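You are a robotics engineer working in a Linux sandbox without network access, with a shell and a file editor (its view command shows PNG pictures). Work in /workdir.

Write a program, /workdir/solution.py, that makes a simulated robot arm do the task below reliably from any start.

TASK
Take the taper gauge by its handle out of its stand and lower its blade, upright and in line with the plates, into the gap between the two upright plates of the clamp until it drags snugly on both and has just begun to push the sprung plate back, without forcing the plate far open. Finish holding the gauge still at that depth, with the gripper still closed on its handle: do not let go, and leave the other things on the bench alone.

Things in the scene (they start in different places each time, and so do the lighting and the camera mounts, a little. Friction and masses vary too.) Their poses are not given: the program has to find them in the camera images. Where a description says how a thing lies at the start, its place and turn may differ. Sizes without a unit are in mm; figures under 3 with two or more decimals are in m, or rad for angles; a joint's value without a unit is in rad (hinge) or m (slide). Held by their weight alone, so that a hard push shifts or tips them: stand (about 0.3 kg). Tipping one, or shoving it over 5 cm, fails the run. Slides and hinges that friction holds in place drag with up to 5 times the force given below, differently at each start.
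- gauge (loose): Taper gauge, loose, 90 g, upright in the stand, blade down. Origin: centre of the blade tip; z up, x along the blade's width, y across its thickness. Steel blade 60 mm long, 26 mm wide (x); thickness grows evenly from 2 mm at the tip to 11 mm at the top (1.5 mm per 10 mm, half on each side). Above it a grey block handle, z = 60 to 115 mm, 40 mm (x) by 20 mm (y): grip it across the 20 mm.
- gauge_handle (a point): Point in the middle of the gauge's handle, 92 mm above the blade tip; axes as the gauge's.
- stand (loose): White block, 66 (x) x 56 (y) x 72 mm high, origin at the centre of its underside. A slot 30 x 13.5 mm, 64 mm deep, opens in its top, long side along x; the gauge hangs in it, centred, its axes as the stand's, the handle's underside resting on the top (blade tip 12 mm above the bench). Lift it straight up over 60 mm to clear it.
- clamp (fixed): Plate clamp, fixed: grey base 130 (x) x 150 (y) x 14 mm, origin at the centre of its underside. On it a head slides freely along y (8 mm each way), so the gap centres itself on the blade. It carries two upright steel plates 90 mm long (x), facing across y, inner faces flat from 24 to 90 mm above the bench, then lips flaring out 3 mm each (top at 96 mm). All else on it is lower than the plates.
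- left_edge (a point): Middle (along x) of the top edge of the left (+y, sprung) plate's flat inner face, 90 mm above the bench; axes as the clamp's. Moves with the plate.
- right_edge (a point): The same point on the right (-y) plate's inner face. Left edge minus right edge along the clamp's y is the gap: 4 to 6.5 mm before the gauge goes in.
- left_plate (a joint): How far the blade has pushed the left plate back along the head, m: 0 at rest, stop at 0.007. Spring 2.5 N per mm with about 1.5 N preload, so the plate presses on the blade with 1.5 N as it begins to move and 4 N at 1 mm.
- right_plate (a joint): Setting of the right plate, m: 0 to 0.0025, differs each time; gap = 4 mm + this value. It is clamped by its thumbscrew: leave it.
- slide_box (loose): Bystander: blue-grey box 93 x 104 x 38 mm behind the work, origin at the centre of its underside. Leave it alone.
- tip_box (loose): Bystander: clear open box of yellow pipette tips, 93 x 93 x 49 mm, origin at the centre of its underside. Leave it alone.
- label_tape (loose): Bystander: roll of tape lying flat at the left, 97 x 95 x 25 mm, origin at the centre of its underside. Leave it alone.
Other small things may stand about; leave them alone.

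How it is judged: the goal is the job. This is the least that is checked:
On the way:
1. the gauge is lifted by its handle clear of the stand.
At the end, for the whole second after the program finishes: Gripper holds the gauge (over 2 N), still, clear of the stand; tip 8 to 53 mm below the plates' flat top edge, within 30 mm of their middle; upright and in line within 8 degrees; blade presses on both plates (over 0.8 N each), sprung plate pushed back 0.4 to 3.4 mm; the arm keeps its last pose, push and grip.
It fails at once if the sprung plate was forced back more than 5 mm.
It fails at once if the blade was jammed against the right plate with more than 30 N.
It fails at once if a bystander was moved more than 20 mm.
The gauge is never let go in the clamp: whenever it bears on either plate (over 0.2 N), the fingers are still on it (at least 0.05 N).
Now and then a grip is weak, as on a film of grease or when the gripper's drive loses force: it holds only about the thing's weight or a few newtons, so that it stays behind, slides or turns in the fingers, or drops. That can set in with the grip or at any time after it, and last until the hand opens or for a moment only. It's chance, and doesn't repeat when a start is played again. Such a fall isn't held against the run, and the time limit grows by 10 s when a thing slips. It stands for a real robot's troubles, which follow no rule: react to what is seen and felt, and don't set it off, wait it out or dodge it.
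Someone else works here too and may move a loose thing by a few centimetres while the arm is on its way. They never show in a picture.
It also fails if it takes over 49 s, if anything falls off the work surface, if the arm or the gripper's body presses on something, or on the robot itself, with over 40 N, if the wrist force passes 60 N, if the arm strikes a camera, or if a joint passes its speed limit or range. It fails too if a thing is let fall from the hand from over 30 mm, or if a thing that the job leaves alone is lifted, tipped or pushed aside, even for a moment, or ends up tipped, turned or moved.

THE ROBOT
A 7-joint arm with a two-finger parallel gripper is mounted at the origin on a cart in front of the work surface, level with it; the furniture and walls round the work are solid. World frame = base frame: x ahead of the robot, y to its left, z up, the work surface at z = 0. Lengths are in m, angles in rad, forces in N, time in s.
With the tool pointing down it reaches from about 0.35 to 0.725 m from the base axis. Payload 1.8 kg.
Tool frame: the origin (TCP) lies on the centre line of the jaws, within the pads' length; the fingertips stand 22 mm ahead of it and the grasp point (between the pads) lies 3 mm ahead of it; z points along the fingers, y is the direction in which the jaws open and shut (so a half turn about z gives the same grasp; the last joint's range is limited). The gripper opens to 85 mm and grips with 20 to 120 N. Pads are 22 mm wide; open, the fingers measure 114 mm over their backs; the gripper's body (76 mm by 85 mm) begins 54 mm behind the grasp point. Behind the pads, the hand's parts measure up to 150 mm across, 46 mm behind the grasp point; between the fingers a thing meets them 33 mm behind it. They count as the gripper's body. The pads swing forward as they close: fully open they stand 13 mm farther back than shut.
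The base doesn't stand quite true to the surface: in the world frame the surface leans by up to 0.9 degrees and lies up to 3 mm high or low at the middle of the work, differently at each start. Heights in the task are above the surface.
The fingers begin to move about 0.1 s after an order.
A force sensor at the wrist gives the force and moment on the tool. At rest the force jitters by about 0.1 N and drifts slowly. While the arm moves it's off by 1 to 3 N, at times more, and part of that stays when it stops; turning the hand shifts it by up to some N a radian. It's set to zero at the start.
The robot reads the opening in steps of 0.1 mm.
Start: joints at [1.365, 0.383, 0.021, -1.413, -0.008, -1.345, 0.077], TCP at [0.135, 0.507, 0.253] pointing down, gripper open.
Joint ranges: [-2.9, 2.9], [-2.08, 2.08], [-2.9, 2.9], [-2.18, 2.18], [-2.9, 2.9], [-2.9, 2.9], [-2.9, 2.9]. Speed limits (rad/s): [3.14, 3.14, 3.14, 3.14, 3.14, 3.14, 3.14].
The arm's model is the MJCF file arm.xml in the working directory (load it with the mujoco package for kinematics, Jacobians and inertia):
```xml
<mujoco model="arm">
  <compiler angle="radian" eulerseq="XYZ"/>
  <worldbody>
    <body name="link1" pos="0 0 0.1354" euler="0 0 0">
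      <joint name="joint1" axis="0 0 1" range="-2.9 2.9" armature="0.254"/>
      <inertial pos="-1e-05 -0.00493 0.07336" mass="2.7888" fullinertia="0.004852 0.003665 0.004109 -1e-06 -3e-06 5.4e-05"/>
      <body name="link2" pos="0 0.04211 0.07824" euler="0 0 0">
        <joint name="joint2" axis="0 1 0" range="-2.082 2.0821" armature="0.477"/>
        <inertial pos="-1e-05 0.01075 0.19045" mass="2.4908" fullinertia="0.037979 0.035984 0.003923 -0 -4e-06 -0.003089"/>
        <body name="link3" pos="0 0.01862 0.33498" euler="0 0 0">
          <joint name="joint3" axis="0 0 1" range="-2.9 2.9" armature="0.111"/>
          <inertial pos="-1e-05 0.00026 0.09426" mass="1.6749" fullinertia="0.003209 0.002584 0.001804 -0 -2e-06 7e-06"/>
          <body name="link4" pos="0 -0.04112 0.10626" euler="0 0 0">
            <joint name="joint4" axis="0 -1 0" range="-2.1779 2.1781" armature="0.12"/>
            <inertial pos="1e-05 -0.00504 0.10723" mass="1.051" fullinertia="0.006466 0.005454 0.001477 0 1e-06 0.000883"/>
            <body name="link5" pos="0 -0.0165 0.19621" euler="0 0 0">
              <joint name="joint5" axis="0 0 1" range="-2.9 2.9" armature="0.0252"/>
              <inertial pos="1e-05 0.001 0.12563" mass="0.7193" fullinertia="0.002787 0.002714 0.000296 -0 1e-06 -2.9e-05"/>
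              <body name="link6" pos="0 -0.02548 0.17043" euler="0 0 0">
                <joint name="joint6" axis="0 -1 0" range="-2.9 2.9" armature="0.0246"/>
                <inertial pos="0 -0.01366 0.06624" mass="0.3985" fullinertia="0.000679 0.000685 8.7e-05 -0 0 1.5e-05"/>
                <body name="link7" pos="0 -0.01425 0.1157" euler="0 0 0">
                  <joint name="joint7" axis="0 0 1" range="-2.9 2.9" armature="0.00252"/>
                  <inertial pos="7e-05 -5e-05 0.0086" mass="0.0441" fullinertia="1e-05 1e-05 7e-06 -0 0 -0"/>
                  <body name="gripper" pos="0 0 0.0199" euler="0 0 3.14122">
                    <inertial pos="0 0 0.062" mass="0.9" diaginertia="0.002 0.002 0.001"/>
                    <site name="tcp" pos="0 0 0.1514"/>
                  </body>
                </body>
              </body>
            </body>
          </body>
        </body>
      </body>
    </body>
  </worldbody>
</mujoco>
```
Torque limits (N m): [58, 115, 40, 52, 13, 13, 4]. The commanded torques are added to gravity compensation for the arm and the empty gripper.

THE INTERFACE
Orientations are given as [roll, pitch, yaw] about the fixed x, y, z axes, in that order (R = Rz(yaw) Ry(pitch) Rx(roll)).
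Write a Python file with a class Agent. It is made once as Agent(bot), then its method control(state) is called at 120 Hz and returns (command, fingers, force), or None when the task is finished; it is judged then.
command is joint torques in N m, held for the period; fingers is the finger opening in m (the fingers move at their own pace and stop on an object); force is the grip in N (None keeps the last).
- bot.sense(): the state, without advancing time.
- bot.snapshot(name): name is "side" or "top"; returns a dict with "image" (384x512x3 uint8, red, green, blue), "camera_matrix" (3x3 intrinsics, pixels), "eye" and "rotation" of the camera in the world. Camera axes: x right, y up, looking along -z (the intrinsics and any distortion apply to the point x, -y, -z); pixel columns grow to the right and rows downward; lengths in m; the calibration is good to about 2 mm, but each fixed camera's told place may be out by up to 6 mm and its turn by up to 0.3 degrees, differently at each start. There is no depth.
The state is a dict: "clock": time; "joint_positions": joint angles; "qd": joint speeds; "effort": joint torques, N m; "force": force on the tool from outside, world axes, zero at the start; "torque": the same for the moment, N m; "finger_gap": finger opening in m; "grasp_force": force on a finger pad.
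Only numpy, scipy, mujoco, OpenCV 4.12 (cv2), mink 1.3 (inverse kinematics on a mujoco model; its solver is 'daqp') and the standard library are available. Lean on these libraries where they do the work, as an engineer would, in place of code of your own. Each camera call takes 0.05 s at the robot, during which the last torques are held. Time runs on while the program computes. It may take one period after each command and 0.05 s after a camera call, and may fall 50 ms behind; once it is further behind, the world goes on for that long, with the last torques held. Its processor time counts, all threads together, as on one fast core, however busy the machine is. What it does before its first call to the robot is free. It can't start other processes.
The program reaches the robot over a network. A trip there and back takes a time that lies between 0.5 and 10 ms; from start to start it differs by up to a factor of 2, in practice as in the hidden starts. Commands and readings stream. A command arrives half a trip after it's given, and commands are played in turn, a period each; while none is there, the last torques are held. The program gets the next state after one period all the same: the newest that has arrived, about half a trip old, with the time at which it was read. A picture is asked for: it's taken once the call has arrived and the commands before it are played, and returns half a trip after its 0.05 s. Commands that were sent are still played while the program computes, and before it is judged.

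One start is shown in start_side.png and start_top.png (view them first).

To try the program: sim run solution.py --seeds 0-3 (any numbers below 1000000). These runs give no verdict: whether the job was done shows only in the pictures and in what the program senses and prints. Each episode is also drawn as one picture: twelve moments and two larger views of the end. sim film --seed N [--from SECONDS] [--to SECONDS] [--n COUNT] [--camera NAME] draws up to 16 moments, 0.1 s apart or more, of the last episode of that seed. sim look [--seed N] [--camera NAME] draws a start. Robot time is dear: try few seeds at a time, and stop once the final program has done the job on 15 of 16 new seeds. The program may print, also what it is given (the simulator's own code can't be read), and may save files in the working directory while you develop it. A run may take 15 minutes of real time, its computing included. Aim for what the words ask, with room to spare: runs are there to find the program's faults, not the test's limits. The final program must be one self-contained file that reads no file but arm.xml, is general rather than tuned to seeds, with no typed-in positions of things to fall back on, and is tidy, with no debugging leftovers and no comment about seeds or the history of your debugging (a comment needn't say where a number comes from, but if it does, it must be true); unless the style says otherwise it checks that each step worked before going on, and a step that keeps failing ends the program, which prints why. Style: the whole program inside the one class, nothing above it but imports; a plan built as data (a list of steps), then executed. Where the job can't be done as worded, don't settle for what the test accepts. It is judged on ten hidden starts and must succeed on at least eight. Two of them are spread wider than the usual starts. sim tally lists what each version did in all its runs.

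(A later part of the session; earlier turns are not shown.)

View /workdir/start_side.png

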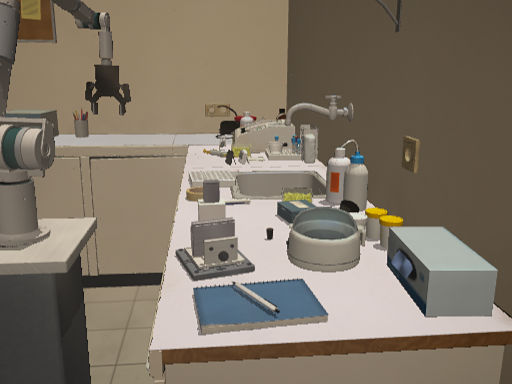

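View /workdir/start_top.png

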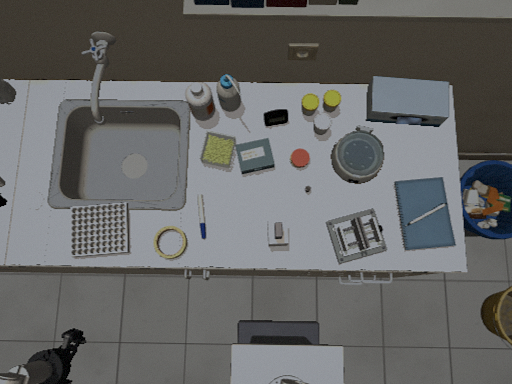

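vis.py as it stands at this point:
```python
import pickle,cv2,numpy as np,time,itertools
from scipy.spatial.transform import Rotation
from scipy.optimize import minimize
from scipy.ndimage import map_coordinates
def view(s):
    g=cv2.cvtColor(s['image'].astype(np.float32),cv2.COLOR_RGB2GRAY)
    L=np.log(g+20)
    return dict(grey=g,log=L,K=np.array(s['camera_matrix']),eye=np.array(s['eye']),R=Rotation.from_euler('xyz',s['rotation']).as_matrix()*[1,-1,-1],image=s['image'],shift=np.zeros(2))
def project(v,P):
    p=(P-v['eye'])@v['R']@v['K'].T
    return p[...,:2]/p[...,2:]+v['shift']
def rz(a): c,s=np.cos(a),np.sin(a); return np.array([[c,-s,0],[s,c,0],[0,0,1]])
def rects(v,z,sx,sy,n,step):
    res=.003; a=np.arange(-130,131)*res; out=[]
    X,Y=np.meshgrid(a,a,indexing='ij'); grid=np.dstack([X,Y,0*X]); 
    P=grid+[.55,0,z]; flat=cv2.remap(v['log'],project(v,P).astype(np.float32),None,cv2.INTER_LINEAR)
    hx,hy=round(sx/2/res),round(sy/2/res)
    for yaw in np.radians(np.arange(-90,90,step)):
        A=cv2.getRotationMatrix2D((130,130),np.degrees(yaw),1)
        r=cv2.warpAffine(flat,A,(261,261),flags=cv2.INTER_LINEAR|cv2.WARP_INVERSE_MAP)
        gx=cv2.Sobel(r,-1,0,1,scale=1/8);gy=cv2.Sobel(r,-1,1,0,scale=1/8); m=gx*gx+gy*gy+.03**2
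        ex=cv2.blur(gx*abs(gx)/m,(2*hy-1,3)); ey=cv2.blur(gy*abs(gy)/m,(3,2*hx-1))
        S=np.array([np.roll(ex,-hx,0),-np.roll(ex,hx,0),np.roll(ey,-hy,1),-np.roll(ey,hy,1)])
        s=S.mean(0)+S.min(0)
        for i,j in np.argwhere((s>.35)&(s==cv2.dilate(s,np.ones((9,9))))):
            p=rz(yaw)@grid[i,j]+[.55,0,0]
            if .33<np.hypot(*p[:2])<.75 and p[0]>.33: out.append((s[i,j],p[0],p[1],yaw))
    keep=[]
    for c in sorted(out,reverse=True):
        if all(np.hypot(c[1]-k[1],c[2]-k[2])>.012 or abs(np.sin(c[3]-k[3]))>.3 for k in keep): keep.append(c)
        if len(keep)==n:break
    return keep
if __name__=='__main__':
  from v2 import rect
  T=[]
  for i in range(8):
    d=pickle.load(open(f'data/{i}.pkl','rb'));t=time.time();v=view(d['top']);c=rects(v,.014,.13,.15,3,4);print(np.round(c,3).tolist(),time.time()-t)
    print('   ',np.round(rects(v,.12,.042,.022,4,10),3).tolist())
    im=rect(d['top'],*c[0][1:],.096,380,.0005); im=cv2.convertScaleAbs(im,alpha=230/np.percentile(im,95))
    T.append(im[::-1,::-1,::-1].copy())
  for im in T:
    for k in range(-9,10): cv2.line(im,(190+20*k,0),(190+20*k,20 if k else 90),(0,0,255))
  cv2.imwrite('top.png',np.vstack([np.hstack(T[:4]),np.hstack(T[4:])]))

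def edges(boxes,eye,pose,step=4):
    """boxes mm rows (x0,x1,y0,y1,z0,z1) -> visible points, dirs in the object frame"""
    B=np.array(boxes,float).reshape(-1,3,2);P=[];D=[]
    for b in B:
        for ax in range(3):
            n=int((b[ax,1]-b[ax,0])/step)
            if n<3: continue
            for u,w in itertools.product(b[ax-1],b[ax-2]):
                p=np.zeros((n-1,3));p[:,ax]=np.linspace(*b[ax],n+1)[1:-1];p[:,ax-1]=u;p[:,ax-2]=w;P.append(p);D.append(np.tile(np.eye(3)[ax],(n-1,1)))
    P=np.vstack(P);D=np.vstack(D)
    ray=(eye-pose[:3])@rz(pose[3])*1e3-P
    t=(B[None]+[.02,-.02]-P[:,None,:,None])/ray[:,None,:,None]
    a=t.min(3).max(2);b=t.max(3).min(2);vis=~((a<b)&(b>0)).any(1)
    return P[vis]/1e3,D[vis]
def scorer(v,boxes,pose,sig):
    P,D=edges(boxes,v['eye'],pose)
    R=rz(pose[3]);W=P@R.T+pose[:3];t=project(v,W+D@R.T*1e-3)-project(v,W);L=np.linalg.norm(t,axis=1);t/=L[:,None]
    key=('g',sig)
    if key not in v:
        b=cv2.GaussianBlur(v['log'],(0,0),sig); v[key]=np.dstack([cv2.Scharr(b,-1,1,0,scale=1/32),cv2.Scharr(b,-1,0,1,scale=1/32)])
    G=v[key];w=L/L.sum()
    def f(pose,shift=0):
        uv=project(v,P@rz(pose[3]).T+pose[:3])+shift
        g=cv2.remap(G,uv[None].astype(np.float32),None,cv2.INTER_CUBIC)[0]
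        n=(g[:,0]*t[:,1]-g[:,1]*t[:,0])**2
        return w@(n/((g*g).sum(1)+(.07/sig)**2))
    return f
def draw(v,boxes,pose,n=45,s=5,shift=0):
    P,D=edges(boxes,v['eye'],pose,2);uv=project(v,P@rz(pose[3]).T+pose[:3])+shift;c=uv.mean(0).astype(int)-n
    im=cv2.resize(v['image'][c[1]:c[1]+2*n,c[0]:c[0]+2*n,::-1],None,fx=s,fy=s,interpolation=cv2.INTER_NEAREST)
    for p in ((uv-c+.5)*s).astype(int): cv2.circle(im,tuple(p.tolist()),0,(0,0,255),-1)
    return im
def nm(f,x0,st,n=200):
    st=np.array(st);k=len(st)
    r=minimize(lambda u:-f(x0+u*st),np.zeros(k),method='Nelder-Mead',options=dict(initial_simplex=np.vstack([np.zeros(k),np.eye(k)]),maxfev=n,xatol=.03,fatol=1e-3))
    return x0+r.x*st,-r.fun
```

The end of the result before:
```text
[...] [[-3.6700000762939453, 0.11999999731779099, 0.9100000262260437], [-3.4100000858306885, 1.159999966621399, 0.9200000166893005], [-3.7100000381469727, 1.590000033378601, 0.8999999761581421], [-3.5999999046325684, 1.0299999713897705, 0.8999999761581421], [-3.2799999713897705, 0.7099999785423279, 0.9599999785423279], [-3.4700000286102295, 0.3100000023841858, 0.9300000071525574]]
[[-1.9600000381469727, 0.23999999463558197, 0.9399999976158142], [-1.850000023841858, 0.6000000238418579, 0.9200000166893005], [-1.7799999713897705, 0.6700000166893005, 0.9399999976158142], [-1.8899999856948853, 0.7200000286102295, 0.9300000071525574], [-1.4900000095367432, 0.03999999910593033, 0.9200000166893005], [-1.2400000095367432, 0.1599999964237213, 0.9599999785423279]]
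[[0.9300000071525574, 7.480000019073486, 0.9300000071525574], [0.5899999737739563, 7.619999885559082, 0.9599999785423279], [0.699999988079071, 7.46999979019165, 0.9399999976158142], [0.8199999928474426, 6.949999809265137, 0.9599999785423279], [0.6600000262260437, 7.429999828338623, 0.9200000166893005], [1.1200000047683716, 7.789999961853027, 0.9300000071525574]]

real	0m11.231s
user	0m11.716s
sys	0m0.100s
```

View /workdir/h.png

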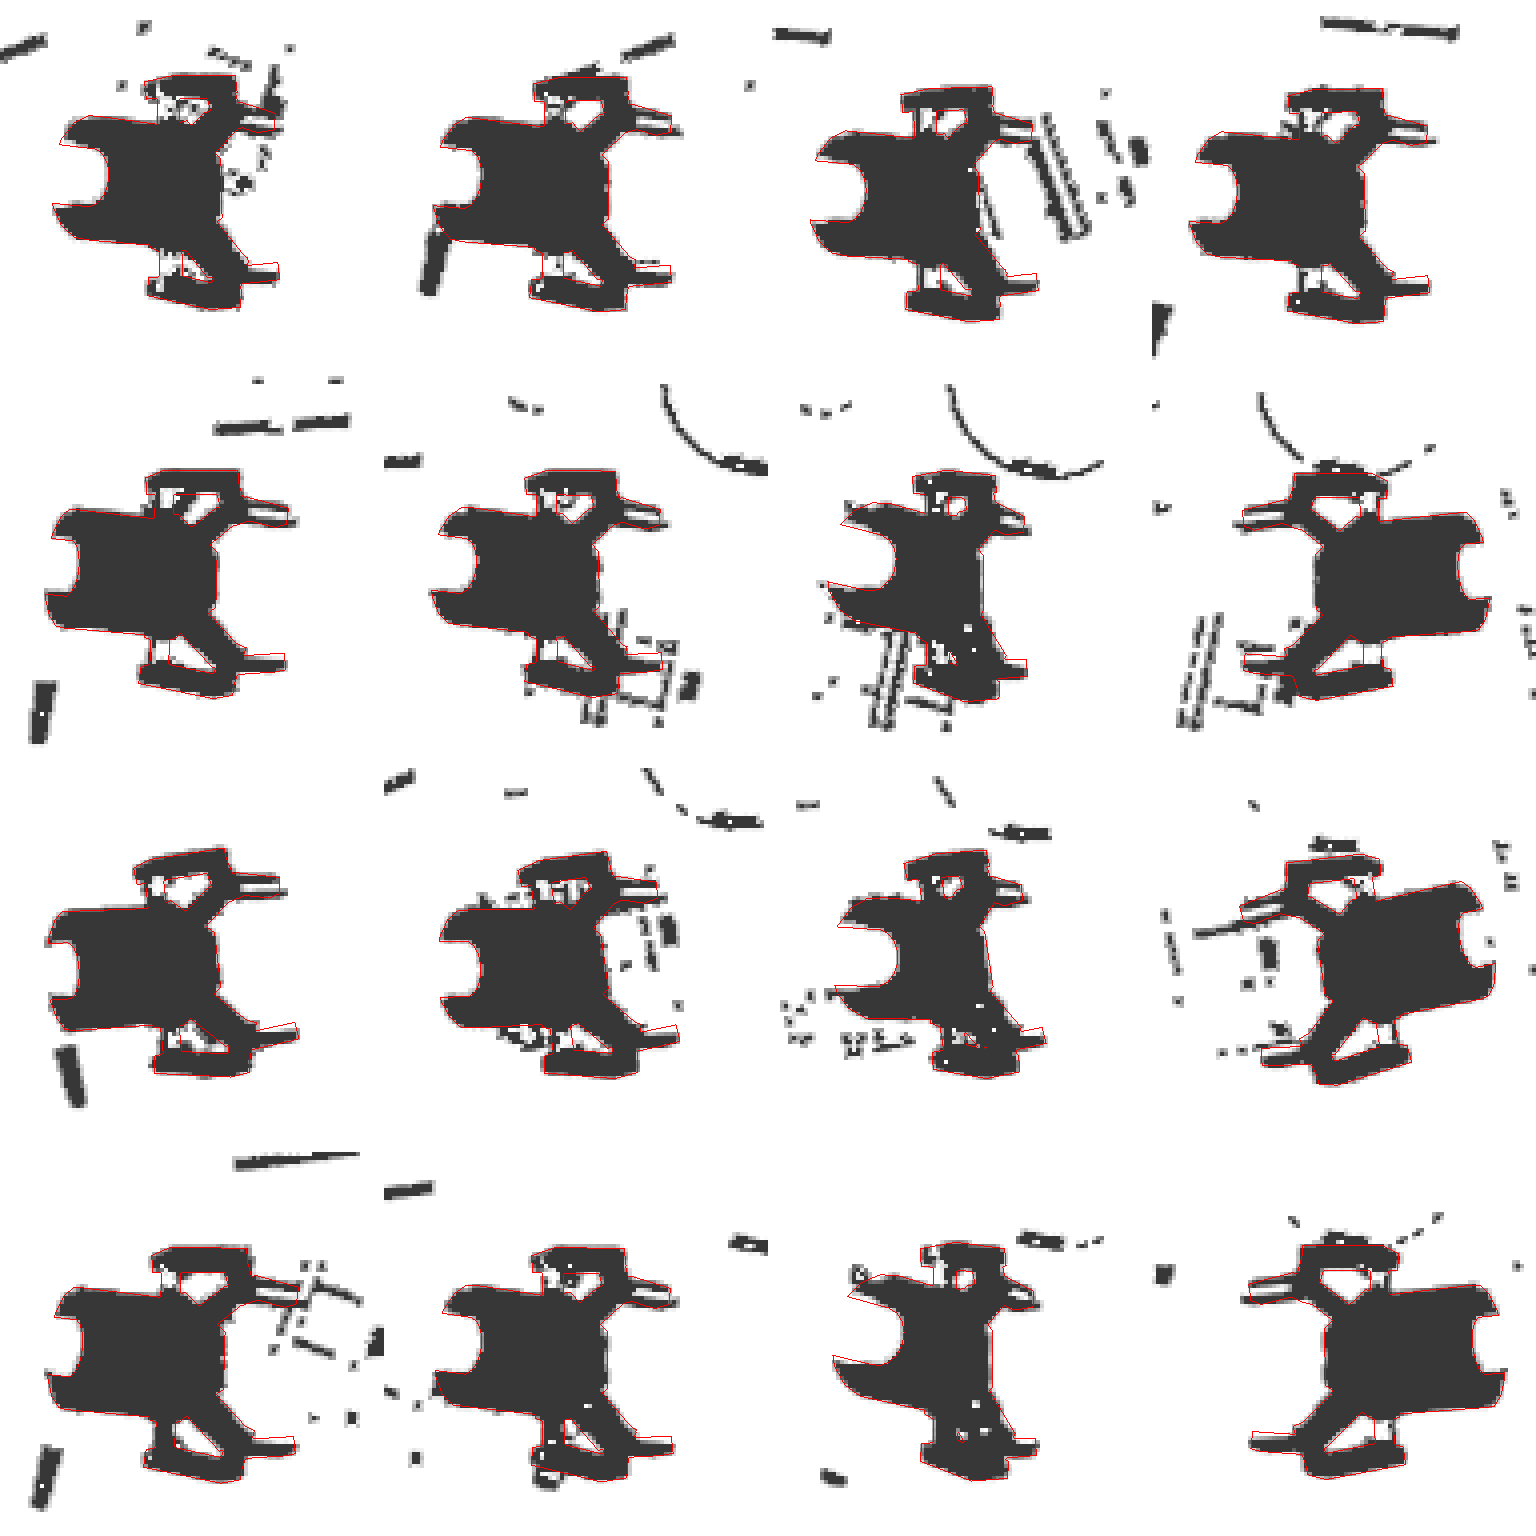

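```bash
cd /workdir; cat > solution.py <<'E'
import itertools

import cv2
import mink
import mujoco
import numpy as np
from scipy.optimize import minimize
from scipy.spatial.transform import Rotation, Slerp


class Agent:
    """Takes the taper gauge out of its stand and feels it into the clamp's gap.

    A frame is a pair (position, rotation matrix). A pose on the bench is (x, y, z, yaw).
    Steps are generators that yield once per control period and return None when they
    have worked, or else the reason why not.
    """

    DT = 1 / 120
    DOWN = np.diag([1.0, -1.0, -1.0])
    UP = np.array([0.0, 0.0, 1.0])

    # Joint servo.
    DRY_FRICTION = 0.9 * np.array([1.35, 4.85, 1.0, 2.69, 0.47, 0.45, 0.1])
    VISCOUS_FRICTION = 0.9 * np.array([1.5, 1.5, 0.8, 0.8, 0.78, 0.9, 0.3])
    WRIST_STIFFNESS = np.array([0, 0, 0, 0, 5, 5, 3.0])
    WRIST_DAMPING = np.array([0, 0, 0, 0, 0.5, 0.5, 0.03])
    LINK_SPEED_SHARE = np.array([0.5, 0.5, 0.5, 0.5, 0, 0, 0])
    TORQUE_LIMIT = np.array([58, 115, 40, 52, 13, 13, 4.0])

    # Shapes as boxes (x0, x1, y0, y1, z0, z1), mm.
    CLAMP_BASE = [(-64.5, 64.5, -74.5, 74.5, 0, 14)]
    CLAMP = CLAMP_BASE + [(-47.5, 47.5, -56, 56, 14, 24), (-45, 45, -7.5, 7, 24, 96),
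                          (-34, 34, -54, -47, 24, 68), (-34, 34, 47, 54, 24, 68)]
    STAND = [(-33, 33, -28, 28, 0, 72), (-19.5, 19.5, -9.5, 9.5, 72, 126.5)]
    GAUGE = [(-13, 13, -1, 1, 0, 60), (-19.5, 19.5, -9.5, 9.5, 60, 114.5)]
    FINGERS = [(-11, 11, -22, 22, -17, 22), (-18, 18, -60, 60, -150, -17)]
    # Links of one open finger in the tool frame: two ends (y, z), half thickness, half width.
    LINKS = [(52.5, -31, 48.5, 1, 5.5, 7.5), (40.5, -32.5, 72, -43, 4, 9),
             (68, -39.5, 61.5, -93, 5.5, 13.5), (49, -37, 12.5, -79.5, 5.5, 15),
             (68, -86, 30, -86, 3.5, 6.5)]

    OPEN, GRIP_FORCE = 0.085, 60.0
    TIP_IN_STAND = 0.012
    TCP_ABOVE_TIP = 0.095
    FLAT_TOP, LIP_TOP = 0.090, 0.096
    GAP_MIDDLE = -0.0006
    CARRY_HEIGHT = 0.125

    def __init__(self, bot):
        self.bot = bot
        self.model = mujoco.MjModel.from_xml_path("arm.xml")
        self.data = mujoco.MjData(self.model)
        self.ik = mink.Configuration(self.model)
        self.tool_task = mink.FrameTask("tcp", "site", 1.0, 0.5)
        self.elbow_task = mink.PostureTask(self.model, cost=[0, 0, 0.01, 0, 0, 0, 0])
        self.limits = [mink.ConfigurationLimit(self.model)]

        self.plan = [self.survey, self.calibrate, self.hover, self.grip, self.lift, self.carry, self.insert]

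        self.state = self.previous = bot.sense()
        self.q_ref = np.array(self.state["joint_positions"])
        self.q_last, self.v_last, self.integral = self.q_ref.copy(), np.zeros(7), np.zeros(7)
        self.ik.update(self.q_ref)
        self.target = self.tool()
        self.fingers = self.OPEN
        self.correction = {name: (np.zeros(3), np.zeros(2)) for name in ("top", "side")}
        self.runner = self.execute()

    def execute(self):
        for step in self.plan:
            why = yield from step()
            self.note(step.__name__, why)
            if why:
                return

    def note(self, *a):
        print(f"{self.state['clock']:.1f}", *[np.round(x, 4).tolist() if isinstance(x, (np.ndarray, float)) else x for x in a])

    def control(self, state):
        self.previous, self.state = self.state, state
        try:
            next(self.runner)
        except StopIteration:
            return None
        return self.servo(), self.fingers, self.GRIP_FORCE

    # ------------------------------------------------------------------ steps

    def survey(self):
        yield from self.wait(0.1)
        self.first = {name: self.bot.snapshot(name) for name in ("top", "side")}

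    def calibrate(self):
        tilted = Rotation.from_euler("zx", [90, -58], degrees=True).as_matrix() @ self.DOWN
        yield from self.move((np.array([0.48, 0.0, 0.2]), tilted))
        yield from self.wait(0.4)
        tool = self.tool()
        top = self.look("top")
        shift, match = self.find_hand(top, tool)
        self.note("hand", shift, match)
        self.correct("top", top, shift, tool[0])
        yield
        top, side = (self.view(name, self.first[name]) for name in ("top", "side"))
        self.clamp = yield from self.find_clamp(top, side)
        self.stand = yield from self.find_stand(top, self.view("side", self.first["side"]))

    def grasp_frame(self, rise=0.0):
        position, turn = self.frame(self.stand)
        return position + self.UP * (self.TIP_IN_STAND + self.TCP_ABOVE_TIP + rise), turn @ self.DOWN

    def hover(self):
        yield from self.move(self.grasp_frame(0.07))
        yield from self.wait(0.3)
        self.look("side"); self.look("top")

    def grip(self):
        yield from self.move(self.grasp_frame(), speed=0.06)
        yield from self.wait(0.3)
        self.look("side")
        self.fingers = 0.0
        yield from self.wait(0.9)
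        self.look("side")
        self.note(self.state["finger_gap"], self.state["grasp_force"])

    def lift(self):
        yield from self.move(self.grasp_frame(self.CARRY_HEIGHT - self.TIP_IN_STAND), speed=0.08)
        yield from self.wait(0.2)
        self.look("side")

    def tip_frame(self, height):
        position, turn = self.frame(self.clamp)
        return position + turn @ [0, self.GAP_MIDDLE, height + self.TCP_ABOVE_TIP], turn @ self.DOWN

    def carry(self):
        yield from self.move(self.tip_frame(self.CARRY_HEIGHT))
        yield from self.wait(0.3)
        self.look("side")

    def insert(self):
        yield from self.move(self.tip_frame(self.LIP_TOP + 0.012), speed=0.04)
        yield from self.wait(0.3)
        f0 = self.state["force"][2]
        for z in np.arange(self.LIP_TOP + 0.012, self.FLAT_TOP - 0.036, -0.010 * self.DT):
            self.aim(self.tip_frame(z))
            yield
            if self.state["force"][2] - f0 > 12:
                break
        yield from self.wait(1)
        self.look("side")

    # ----------------------------------------------------------------- motion

    def tool(self):
        """The measured tool frame."""
        self.data.qpos[:] = self.state["joint_positions"]
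        mujoco.mj_kinematics(self.model, self.data)
        return self.data.site_xpos[0].copy(), self.data.site_xmat[0].reshape(3, 3).copy()

    def aim(self, frame):
        """Sets the servo's joint target to a tool frame close to the last one."""
        self.target = frame
        self.tool_task.set_target(
            mink.SE3.from_rotation_and_translation(mink.SO3.from_matrix(frame[1]), frame[0]))
        self.elbow_task.set_target(self.q_ref)
        for _ in range(2):
            change = mink.solve_ik(self.ik, [self.tool_task, self.elbow_task], 1.0, "daqp",
                                   damping=1e-6, limits=self.limits)
            self.ik.integrate_inplace(change, 1.0)
        self.q_ref = self.ik.q

    def move(self, frame, speed=0.25):
        """Smooth straight move at the given mean speed."""
        start, turns = self.target[0], Rotation.from_matrix([self.target[1], frame[1]])
        distance, angle = np.linalg.norm(frame[0] - start), (turns[0].inv() * turns[1]).magnitude()
        duration = max(0.4, distance / speed, 2.6 * np.sqrt(distance), angle / 0.9)
        turn = Slerp([0, 1], turns)
        for u in np.linspace(0, 1, int(duration / self.DT))[1:]:
            u = min(1.0, u ** 3 * (10 - 15 * u + 6 * u * u))
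            self.aim((start + u * (frame[0] - start), turn(u).as_matrix()))
            yield

    def wait(self, seconds):
        for _ in range(round(seconds / self.DT)):
            yield

    def servo(self):
        """Joint PID with inertia and friction feed-forward."""
        q, model, data = self.state["joint_positions"], self.model, self.data
        v = (self.q_ref - self.q_last) / self.DT
        a = np.clip((v - self.v_last) / self.DT, -12, 12)
        self.q_last, self.v_last = self.q_ref, v

        # "qd" is read at the motors; mixing in the links' speed damps the gears' play.
        speed, elapsed = self.state["qd"], self.state["clock"] - self.previous["clock"]
        if elapsed > 0:
            link_speed = (q - self.previous["joint_positions"]) / elapsed
            speed = speed + self.LINK_SPEED_SHARE * (link_speed - speed)

        data.qpos[:], data.qvel[:] = q, 0
        mujoco.mj_forward(model, data)
        gravity, inertia = data.qfrc_bias.copy(), np.zeros((7, 7))
        for row, unit in zip(inertia, np.eye(7)):
            mujoco.mj_mulM(model, data, row, unit)
        data.qvel[:] = v
        mujoco.mj_forward(model, data)
        forward = (inertia @ a + data.qfrc_bias - gravity
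                   + self.DRY_FRICTION * np.tanh(v / 0.005) + self.VISCOUS_FRICTION * v)

        spring = (400 * inertia.diagonal() + self.WRIST_STIFFNESS) * (self.q_ref - 0.012 * v - q)
        damper = (24 * inertia.diagonal() + self.WRIST_DAMPING) * (v - speed)
        bound = 2.5 * self.DRY_FRICTION
        self.integral = np.clip(self.integral + 2.0 * spring * self.DT, -bound, bound)
        return np.clip(forward + spring + damper + self.integral, -self.TORQUE_LIMIT, self.TORQUE_LIMIT)

    # ----------------------------------------------------------------- vision

    @staticmethod
    def frame(pose):
        c, s = np.cos(pose[3]), np.sin(pose[3])
        return np.array(pose[:3]), np.array([[c, -s, 0], [s, c, 0], [0, 0, 1]])

    def look(self, name):
        return self.view(name, self.bot.snapshot(name))

    def view(self, name, shot):
        """A picture prepared for measuring, with the corrected camera."""
        grey = cv2.cvtColor(shot["image"].astype(np.float32), cv2.COLOR_RGB2GRAY)
        axes = Rotation.from_euler("xyz", shot["rotation"]).as_matrix() * [1, -1, -1]
        offset, shift = self.correction[name]
        matrix = np.array(shot["camera_matrix"], float)
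        matrix[:2, 2] += shift
        return {"grey": grey, "log": np.log(grey + 20), "eye": shot["eye"] + offset,
                "axes": axes, "matrix": matrix, "gradient": {}}

    @staticmethod
    def project(view, points):
        rays = (points - view["eye"]) @ (view["axes"] @ view["matrix"].T)
        return rays[..., :2] / rays[..., 2:]

    def correct(self, name, view, shift, point):
        """Takes up a pixel shift seen at a point, half in the camera's place, half in its aim."""
        depth = (point - view["eye"]) @ view["axes"][:, 2]
        offset = -view["axes"][:, :2] @ (shift / 2) * depth / view["matrix"][0, 0]
        self.correction[name] = (self.correction[name][0] + offset, self.correction[name][1] + shift / 2)

    def find_hand(self, view, tool):
        """Pixel shift of the open hand's black silhouette from where it should be, and the match."""
        size, scale, margin = 100, 4, 32
        corner = self.project(view, tool[0] - 0.065 * tool[1][:, 2]).astype(int) - size // 2
        grey = view["grey"][corner[1]:corner[1] + size, corner[0]:corner[0] + size]
        black, bench = np.percentile(grey, [10, 85])
        core, near = (grey < black + 0.17 * (bench - black)).astype(np.uint8), np.ones((3, 3))
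        behind = cv2.dilate(grey, near)
        rim = cv2.dilate(core, near) * np.clip((behind - grey) / np.maximum(behind - black, 1), 0, 1)
        seen = cv2.resize(np.maximum(core, rim).astype(np.float32), None, fx=scale, fy=scale)

        def cylinder(radius, *ends):
            return [(radius * np.cos(a), radius * np.sin(a), z) for a in np.arange(16) * np.pi / 8 for z in ends]

        solids = [cylinder(37.5, -151, -91.5),
                  [(x, side * y, z) for x in (-12, 12) for side in (-1, 1)
                   for y, z in ((18, -53), (40, -81.5), (37.5, -91.5))]]
        for (y0, z0, y1, z1, thick, wide), side in itertools.product(self.LINKS, (-1, 1)):
            dy, dz = np.array([z0 - z1, y1 - y0]) * thick / np.hypot(y1 - y0, z1 - z0)
            solids.append([(x, side * (y + k * dy), z + k * dz) for x in (-wide, wide)
                           for y, z in ((y0, z0), (y1, z1)) for k in (-1, 1)])
        wrist = cylinder(17, -151, -220)
        drawn = np.zeros(seen.shape, np.float32)
        for solid in solids + [wrist]:
            pixels = self.project(view, np.array(solid) / 1000 @ tool[1].T + tool[0])
            hull = cv2.convexHull(np.round(16 * ((pixels - corner + 0.5) * scale - 0.5)).astype(np.int32))
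            cv2.fillConvexPoly(drawn, hull, float(solid is not wrist), shift=4)
        template = cv2.blur(drawn, (5, 5))[margin:-margin, margin:-margin]
        _, match, _, place = cv2.minMaxLoc(cv2.matchTemplate(seen, template, cv2.TM_CCOEFF_NORMED))
        return (np.array(place) - margin) / scale, match

    def dark_rectangles(self, view, height, size, count, step):
        """The best poses, within the arm's reach, of a dark level rectangle at a given height."""
        cell, half, centre = 0.003, 130, np.array([0.55, 0.0, 0.0])
        span = np.arange(-half, half + 1) * cell
        grid = np.dstack(np.meshgrid(span, span, [0.0], indexing="ij"))
        pixels = self.project(view, grid + centre + height * self.UP).astype(np.float32)
        flat = cv2.remap(view["log"], pixels, None, cv2.INTER_LINEAR)
        nx, ny = (round(side / 2 / cell) for side in size)
        found = []
        for degrees in range(-90, 90, step):
            turned = cv2.warpAffine(flat, cv2.getRotationMatrix2D((half, half), degrees, 1), flat.shape,
                                    flags=cv2.INTER_LINEAR | cv2.WARP_INVERSE_MAP)
            gx, gy = cv2.Sobel(turned, -1, 0, 1, scale=1 / 8), cv2.Sobel(turned, -1, 1, 0, scale=1 / 8)
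            power = gx * gx + gy * gy + 0.03 ** 2
            ex = cv2.blur(gx * abs(gx) / power, (2 * ny - 1, 3))
            ey = cv2.blur(gy * abs(gy) / power, (3, 2 * nx - 1))
            sides = np.array([np.roll(ex, -nx, 0), -np.roll(ex, nx, 0), np.roll(ey, -ny, 1), -np.roll(ey, ny, 1)])
            score = sides.mean(0) + sides.min(0)
            turn = self.frame([0, 0, 0, np.radians(degrees)])[1]
            for i, j in np.argwhere((score > 0.3) & (score == cv2.dilate(score, np.ones((9, 9))))):
                x, y, _ = turn @ grid[i, j] + centre
                if x > 0.33 and np.hypot(x, y) < 0.75:
                    found.append((score[i, j], x, y, np.radians(degrees)))
            yield
        poses = []
        for _, x, y, yaw in sorted(found, reverse=True):
            if len(poses) < count and all(np.hypot(x - p[0], y - p[1]) > 0.012 or abs(np.sin(yaw - p[3])) > 0.5
                                          for p in poses):
                poses.append(np.array([x, y, 0.0, yaw]))
        return poses

    def edge_score(self, view, boxes, frame, blur, hidden_by=()):
        """Returns a function that rates, 0 to 1, how well a shape's visible edges lie on the picture's.

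        The function takes a frame near the given one and, optionally, an array of pixel shifts to try.
        """
        points, along = [], []
        for box, axis in itertools.product(np.reshape(boxes, (-1, 3, 2)) / 1000, range(3)):
            count = int((box[axis, 1] - box[axis, 0]) / 0.004)
            if count >= 3:
                lines = list(box)
                lines[axis] = np.linspace(*box[axis], count + 1)[1:-1]
                points += itertools.product(*lines)
                along += [np.eye(3)[axis]] * (4 * count - 4)
        points, along = np.array(points), np.array(along)
        world = points @ frame[1].T + frame[0]
        visible = np.ones(len(points), bool)
        for solids, (position, turn) in [(boxes, frame), *hidden_by]:
            start, ray = (world - position) @ turn, (view["eye"] - world) @ turn
            faces = (np.reshape(solids, (-1, 3, 2)) + [0.02, -0.02]) / 1000
            hits = (faces - start[:, None, :, None]) / ray[:, None, :, None]
            enter, leave = hits.min(3).max(2), hits.max(3).min(2)
            visible &= ~((enter < leave) & (leave > 0)).any(1)
        if not visible.any():
            return lambda frame, shifts=0.0: np.zeros(np.shape(shifts)[:-1])
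        points, world = points[visible], world[visible]
        tangent = self.project(view, world + 0.001 * along[visible] @ frame[1].T) - self.project(view, world)
        length = np.linalg.norm(tangent, axis=1)
        tangent, weight = tangent / length[:, None], length / length.sum()

        if blur not in view["gradient"]:
            smooth = cv2.GaussianBlur(view["log"], (0, 0), blur)
            view["gradient"][blur] = np.dstack([cv2.Scharr(smooth, -1, 1, 0), cv2.Scharr(smooth, -1, 0, 1)]) / 32

        def score(frame, shifts=(0.0, 0.0)):
            pixels = self.project(view, points @ frame[1].T + frame[0]) + np.reshape(shifts, (-1, 1, 2))
            g = cv2.remap(view["gradient"][blur], pixels.astype(np.float32), None, cv2.INTER_CUBIC)
            across = g[..., 0] * tangent[:, 1] - g[..., 1] * tangent[:, 0]
            return np.squeeze(across ** 2 / (g[..., 0] ** 2 + g[..., 1] ** 2 + (0.07 / blur) ** 2) @ weight)

        return score

    @staticmethod
    def climb(score, start, steps):
        """Local maximum of a score; parameters whose step is zero are kept."""
        basis = np.diag(steps)[np.flatnonzero(steps)]
        simplex = np.vstack([np.zeros(len(basis)), np.eye(len(basis))])
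        best = minimize(lambda u: -score(start + u @ basis), simplex[0], method="Nelder-Mead",
                        options={"initial_simplex": simplex, "maxfev": 120, "xatol": 0.05, "fatol": 1e-3})
        return start + best.x @ basis, -best.fun

    @staticmethod
    def best_shift(score, frame, reach, step=1.0):
        shifts = np.array(list(itertools.product(np.arange(-reach, reach + step / 2, step), repeat=2)))
        scores = score(frame, shifts)
        return shifts[scores.argmax()], scores.max()

    def fit_from_above(self, top, boxes, pose):
        for blur in (1.2, 0.7):
            score = self.edge_score(top, boxes, self.frame(pose), blur)
            pose, quality = self.climb(lambda p: score(self.frame(p)), pose, [0.002, 0.002, 0, 0.04])
            yield
        return pose, quality

    def find_clamp(self, top, side):
        """The clamp's pose, or None. Also lines the side camera up with the top one."""
        fits = []
        for pose in (yield from self.dark_rectangles(top, 0.014, (0.13, 0.15), 3, 4)):
            pose, above = yield from self.fit_from_above(top, self.CLAMP_BASE, pose)
            frame = self.frame(pose)
            score = self.edge_score(side, self.CLAMP, frame, 0.7)
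            shift, _ = self.best_shift(score, frame, 9)
            shift, beside = self.climb(lambda s: score(frame, s), shift, [0.5, 0.5])
            fits.append((above + beside, pose, shift))
            self.note("clamp", pose, above, beside, shift)
            yield
        quality, pose, shift = max(fits, key=lambda fit: fit[0], default=(0, None, None))
        if quality < 0.6:
            return None
        self.correct("side", side, shift, pose[:3])
        return pose

    def find_stand(self, top, side):
        """The pose of the stand with the gauge in it, or None."""
        clamp, fits = [(self.CLAMP, self.frame(self.clamp))], []
        for pose in (yield from self.dark_rectangles(top, 0.12, (0.042, 0.022), 14, 10)):
            if np.linalg.norm(pose[:2] - self.clamp[:2]) < 0.085:
                continue
            pose, above = yield from self.fit_from_above(top, self.STAND, pose)
            score = self.edge_score(side, self.STAND, self.frame(pose), 0.7, clamp)
            shift, beside = self.best_shift(score, self.frame(pose), 3)
            fits.append((above * beside, pose, shift))
        self.note("stand", sorted([(round(f[0] ** .5, 2), f[1].round(3).tolist(), f[2].tolist()) for f in fits])[::-1][:4])
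        quality, pose, shift = max(fits, key=lambda fit: fit[0], default=(0, None, None))
        if quality < 0.05:
            return None
        pose[2] -= shift[1] * np.linalg.norm(pose[:3] - side["eye"]) / side["matrix"][1, 1]
        scores = [self.edge_score(top, self.STAND, self.frame(pose), 0.7),
                  self.edge_score(side, self.STAND, self.frame(pose), 0.7, clamp)]
        pose, q = self.climb(lambda p: sum(score(self.frame(p)) for score in scores), pose, [0.001, 0.001, 0.001, 0.02])
        self.note("stand", pose, q)
        return pose
E
cat > off.py <<'E'
import pickle,glob,time,sys,numpy as np
from solution import Agent
class Bot:
    def sense(s): return dict(clock=0,joint_positions=np.array([1.365,0.383,0.021,-1.413,-0.008,-1.345,0.077]))
def run(g):
    try:
        while 1: next(g)
    except StopIteration as e: return e.value
if __name__=='__main__':
  S=[pickle.load(open(f,'rb')) for f in sorted(glob.glob('data/*'))]+[pickle.load(open(f'd2/{i}.pkl','rb'))[0][0] for i in (2,3,4)]
  for d in S:
    a=Agent(Bot());t=time.time()
    a.clamp=run(a.find_clamp(a.view('top',d['top']),a.view('side',d['side'])))
    a.stand=run(a.find_stand(a.view('top',d['top']),a.view('side',d['side'])));print(time.time()-t)
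E
python off.py
```

```text
0.0 clamp [0.5002, -0.0804, 0.0, 0.3109] 0.7938 0.5222 [4.8683, 3.0267]
0.0 clamp [0.7055, -0.1954, 0.0, 0.7253] 0.331 0.1596 [-6.8324, 8.6356]
0.0 clamp [0.6886, -0.1951, 0.0, -0.5843] 0.3052 0.1608 [12.1408, 5.0315]
0.0 stand [(np.float64(0.6), [0.549, 0.189, 0.0, -0.325], [-1.0, -1.0]), (np.float64(0.58), [0.549, 0.189, 0.0, -0.333], [0.0, -1.0]), (np.float64(0.58), [0.549, 0.189, 0.0, -0.343], [0.0, -1.0]), (np.float64(0.48), [0.55, 0.19, 0.0, -0.166], [0.0, -1.0])]
0.0 stand [0.5478, 0.1887, 0.0027, -0.3428] 1.2214
0.20972943305969238
0.0 clamp [0.5801, -0.01, 0.0, -0.3423] 0.747 0.551 [-0.8593, 0.4178]
0.0 clamp [0.4857, 0.3601, 0.0, -1.2148] 0.2451 0.282 [-6.696, 6.0698]
0.0 clamp [0.4213, 0.3638, 0.0, -1.6736] 0.1801 0.2803 [9.0108, 1.9037]
0.0 stand [(np.float64(0.62), [0.43, -0.155, 0.0, -0.275], [0.0, 1.0]), (np.float64(0.27), [0.654, 0.144, 0.0, 1.972], [1.0, 2.0]), (np.float64(0.24), [0.639, 0.18, 0.0, -1.173], [3.0, 3.0]), (np.float64(0.23), [0.437, 0.257, 0.0, -0.036], [-1.0, 1.0])]
0.0 stand [0.4298, -0.1554, -0.0026, -0.2717] 1.2396
0.20137357711791992
0.0 clamp [0.4935, 0.1337, 0.0, 0.1927] 0.7675 0.5021 [1.3462, 2.8985]
0.0 clamp [0.4227, 0.3788, 0.0, -1.5798] 0.3161 0.2459 [-1.6054, 9.7971]
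0.0 clamp [0.4809, 0.1968, 0.0, 0.2034] 0.4475 0.4654 [6.2705, 9.3105]
0.0 stand [(np.float64(0.63), [0.416, -0.155, 0.0, -0.639], [0.0, 1.0]), (np.float64(0.27), [0.707, 0.119, 0.0, 1.958], [-2.0, 1.0]), (np.float64(0.21), [0.445, 0.247, 0.0, 0.169], [-2.0, -2.0]), (np.float64(0.16), [0.347, -0.18, 0.0, -1.37], [-2.0, -3.0])]
0.0 stand [0.4163, -0.1557, -0.0021, -0.636] 1.2651
0.18757939338684082
0.0 clamp [0.5308, 0.1479, 0.0, -0.2792] 0.6666 0.4291 [-1.3712, -0.9256]
0.0 clamp [0.4133, 0.3819, 0.0, 0.0089] 0.4693 0.3555 [9.0282, 7.7697]
0.0 clamp [0.5265, 0.1332, 0.0, -0.2923] 0.6053 0.4179 [-0.3136, -0.7704]
0.0 stand [(np.float64(0.62), [0.457, -0.218, 0.0, -0.544], [0.0, 2.0]), (np.float64(0.27), [0.438, 0.358, 0.0, -0.426], [1.0, 2.0]), (np.float64(0.25), [0.435, 0.357, 0.0, 0.159], [0.0, 2.0]), (np.float64(0.23), [0.455, 0.263, 0.0, 0.03], [0.0, 3.0])]
0.0 stand [0.4576, -0.2187, -0.0047, -0.5393] 1.2428
0.20211386680603027
0.0 clamp [0.4809, 0.1223, 0.0, -0.2983] 0.5551 0.4219 [2.1278, -0.2118]
0.0 clamp [0.4209, 0.3832, 0.0, -1.5773] 0.31 0.1981 [9.231, 1.0107]
0.0 clamp [0.4997, 0.185, 0.0, -0.2837] 0.4022 0.3724 [-2.6136, 5.0369]
0.0 stand [(np.float64(0.6), [0.483, -0.064, 0.0, -0.174], [0.0, 0.0]), (np.float64(0.59), [0.482, -0.064, 0.0, -0.166], [0.0, 0.0]), (np.float64(0.19), [0.743, -0.076, 0.0, 0.737], [2.0, -3.0]), (np.float64(0.19), [0.724, 0.09, 0.0, 1.02], [2.0, -3.0])]
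0.0 stand [0.4823, -0.0644, 0.001, -0.1739] 1.225
0.21375250816345215
0.0 clamp [0.4906, -0.0957, 0.0, -0.1544] 0.7326 0.6589 [-0.1129, 0.429]
0.0 clamp [0.415, 0.388, 0.0, -1.5822] 0.3528 0.3773 [5.1382, 4.6572]
0.0 clamp [0.7075, -0.2026, 0.0, 0.6608] 0.379 0.164 [1.7085, 3.9873]
0.0 stand [(np.float64(0.64), [0.462, 0.061, 0.0, -0.631], [0.0, -1.0]), (np.float64(0.18), [0.415, 0.262, 0.0, -0.371], [1.0, -3.0]), (np.float64(0.16), [0.349, 0.197, 0.0, 0.991], [3.0, 3.0]), (np.float64(0.12), [0.343, 0.304, 0.0, 1.268], [1.0, 0.0])]
0.0 stand [0.4618, 0.061, 0.0022, -0.6251] 1.2812
0.20669865608215332
0.0 clamp [0.4429, 0.1224, 0.0, -0.0844] 0.5065 0.4723 [2.2439, -1.4601]
0.0 clamp [0.4093, 0.1252, 0.0, -0.002] 0.4056 0.3229 [8.0821, -1.4576]
0.0 clamp [0.4013, 0.1151, 0.0, 1.4874] 0.2889 0.2416 [3.0945, -1.7029]
0.0 stand [(np.float64(0.58), [0.436, -0.113, 0.0, -0.035], [-1.0, -1.0]), (np.float64(0.27), [0.394, -0.104, 0.0, -0.073], [0.0, 0.0]), (np.float64(0.23), [0.394, 0.266, 0.0, -0.029], [2.0, 2.0]), (np.float64(0.16), [0.348, 0.309, 0.0, 1.152], [2.0, -3.0])]
0.0 stand [0.4345, -0.1121, 0.0022, -0.0497] 1.1387
0.2416822910308838
0.0 clamp [0.4985, -0.0712, 0.0, -0.1936] 0.7189 0.6653 [-2.2302, 0.7241]
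0.0 clamp [0.4266, 0.3753, 0.0, -1.5659] 0.3695 0.3914 [3.7356, 3.3016]
0.0 clamp [0.4627, 0.3775, 0.0, -1.4604] 0.2196 0.3396 [-4.8531, -1.1497]
0.0 stand [(np.float64(0.63), [0.526, 0.155, 0.0, 0.058], [0.0, -1.0]), (np.float64(0.61), [0.527, 0.16, 0.0, 0.097], [0.0, -1.0]), (np.float64(0.28), [0.394, 0.329, 0.0, -0.048], [3.0, -3.0]), (np.float64(0.2), [0.406, 0.296, 0.0, -0.347], [-2.0, 3.0])]
0.0 stand [0.5259, 0.1557, 0.004, 0.0071] 1.3149
0.20253348350524902
0.0 clamp [0.4677, -0.0791, 0.0, -0.2269] 0.6536 0.686 [-1.9644, 0.501]
0.0 clamp [0.4078, -0.0705, 0.0, -0.0149] 0.3904 0.3949 [6.3052, 0.3213]
0.0 clamp [0.395, -0.063, 0.0, -0.2138] 0.2808 0.3394 [8.9183, 1.2122]
0.0 stand [(np.float64(0.63), [0.542, 0.188, 0.0, -0.703], [1.0, 0.0]), (np.float64(0.58), [0.546, 0.186, 0.0, -0.767], [0.0, 0.0]), (np.float64(0.29), [0.393, 0.267, 0.0, 0.035], [3.0, -2.0]), (np.float64(0.27), [0.672, 0.095, 0.0, 1.633], [-3.0, 0.0])]
0.0 stand [0.5431, 0.1889, -0.0012, -0.7052] 1.2349
0.2698841094970703
0.0 clamp [0.5393, -0.0623, 0.0, 0.0716] 0.7576 0.3883 [-0.2377, -2.8119]
0.0 clamp [0.6927, -0.1995, 0.0, -0.6731] 0.2975 0.1269 [4.5477, 1.6219]
0.0 clamp [0.7094, -0.1989, 0.0, 0.7077] 0.316 0.1148 [1.7523, 2.4569]
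0.0 stand [(np.float64(0.47), [0.449, 0.162, 0.0, 0.346], [-1.0, 0.0]), (np.float64(0.24), [0.716, 0.132, 0.0, -1.226], [-3.0, 3.0]), (np.float64(0.2), [0.729, 0.095, 0.0, 1.884], [1.0, 1.0]), (np.float64(0.14), [0.414, 0.258, 0.0, 0.229], [-3.0, 3.0])]
0.0 stand [0.448, 0.1616, 0.0003, 0.3335] 0.941
0.20453405380249023
0.0 clamp [0.5254, 0.0985, 0.0, -0.3247] 0.6938 0.2372 [3.9004, -0.8528]
0.0 clamp [0.4552, 0.3898, 0.0, -1.5071] 0.3271 0.226 [-5.5028, 10.8368]
0.0 clamp [0.5308, 0.0862, 0.0, 1.2474] 0.535 0.1945 [-3.4989, -1.6704]
0.0 stand [(np.float64(0.43), [0.445, -0.04, 0.0, -0.388], [-1.0, 0.0]), (np.float64(0.32), [0.436, -0.04, 0.0, -0.835], [3.0, -1.0]), (np.float64(0.22), [0.384, 0.262, 0.0, 0.04], [1.0, -2.0]), (np.float64(0.17), [0.395, 0.26, 0.0, -0.572], [3.0, 3.0])]
0.0 stand [0.4445, -0.0397, -0.0004, -0.3886] 0.8437
0.2215120792388916
```

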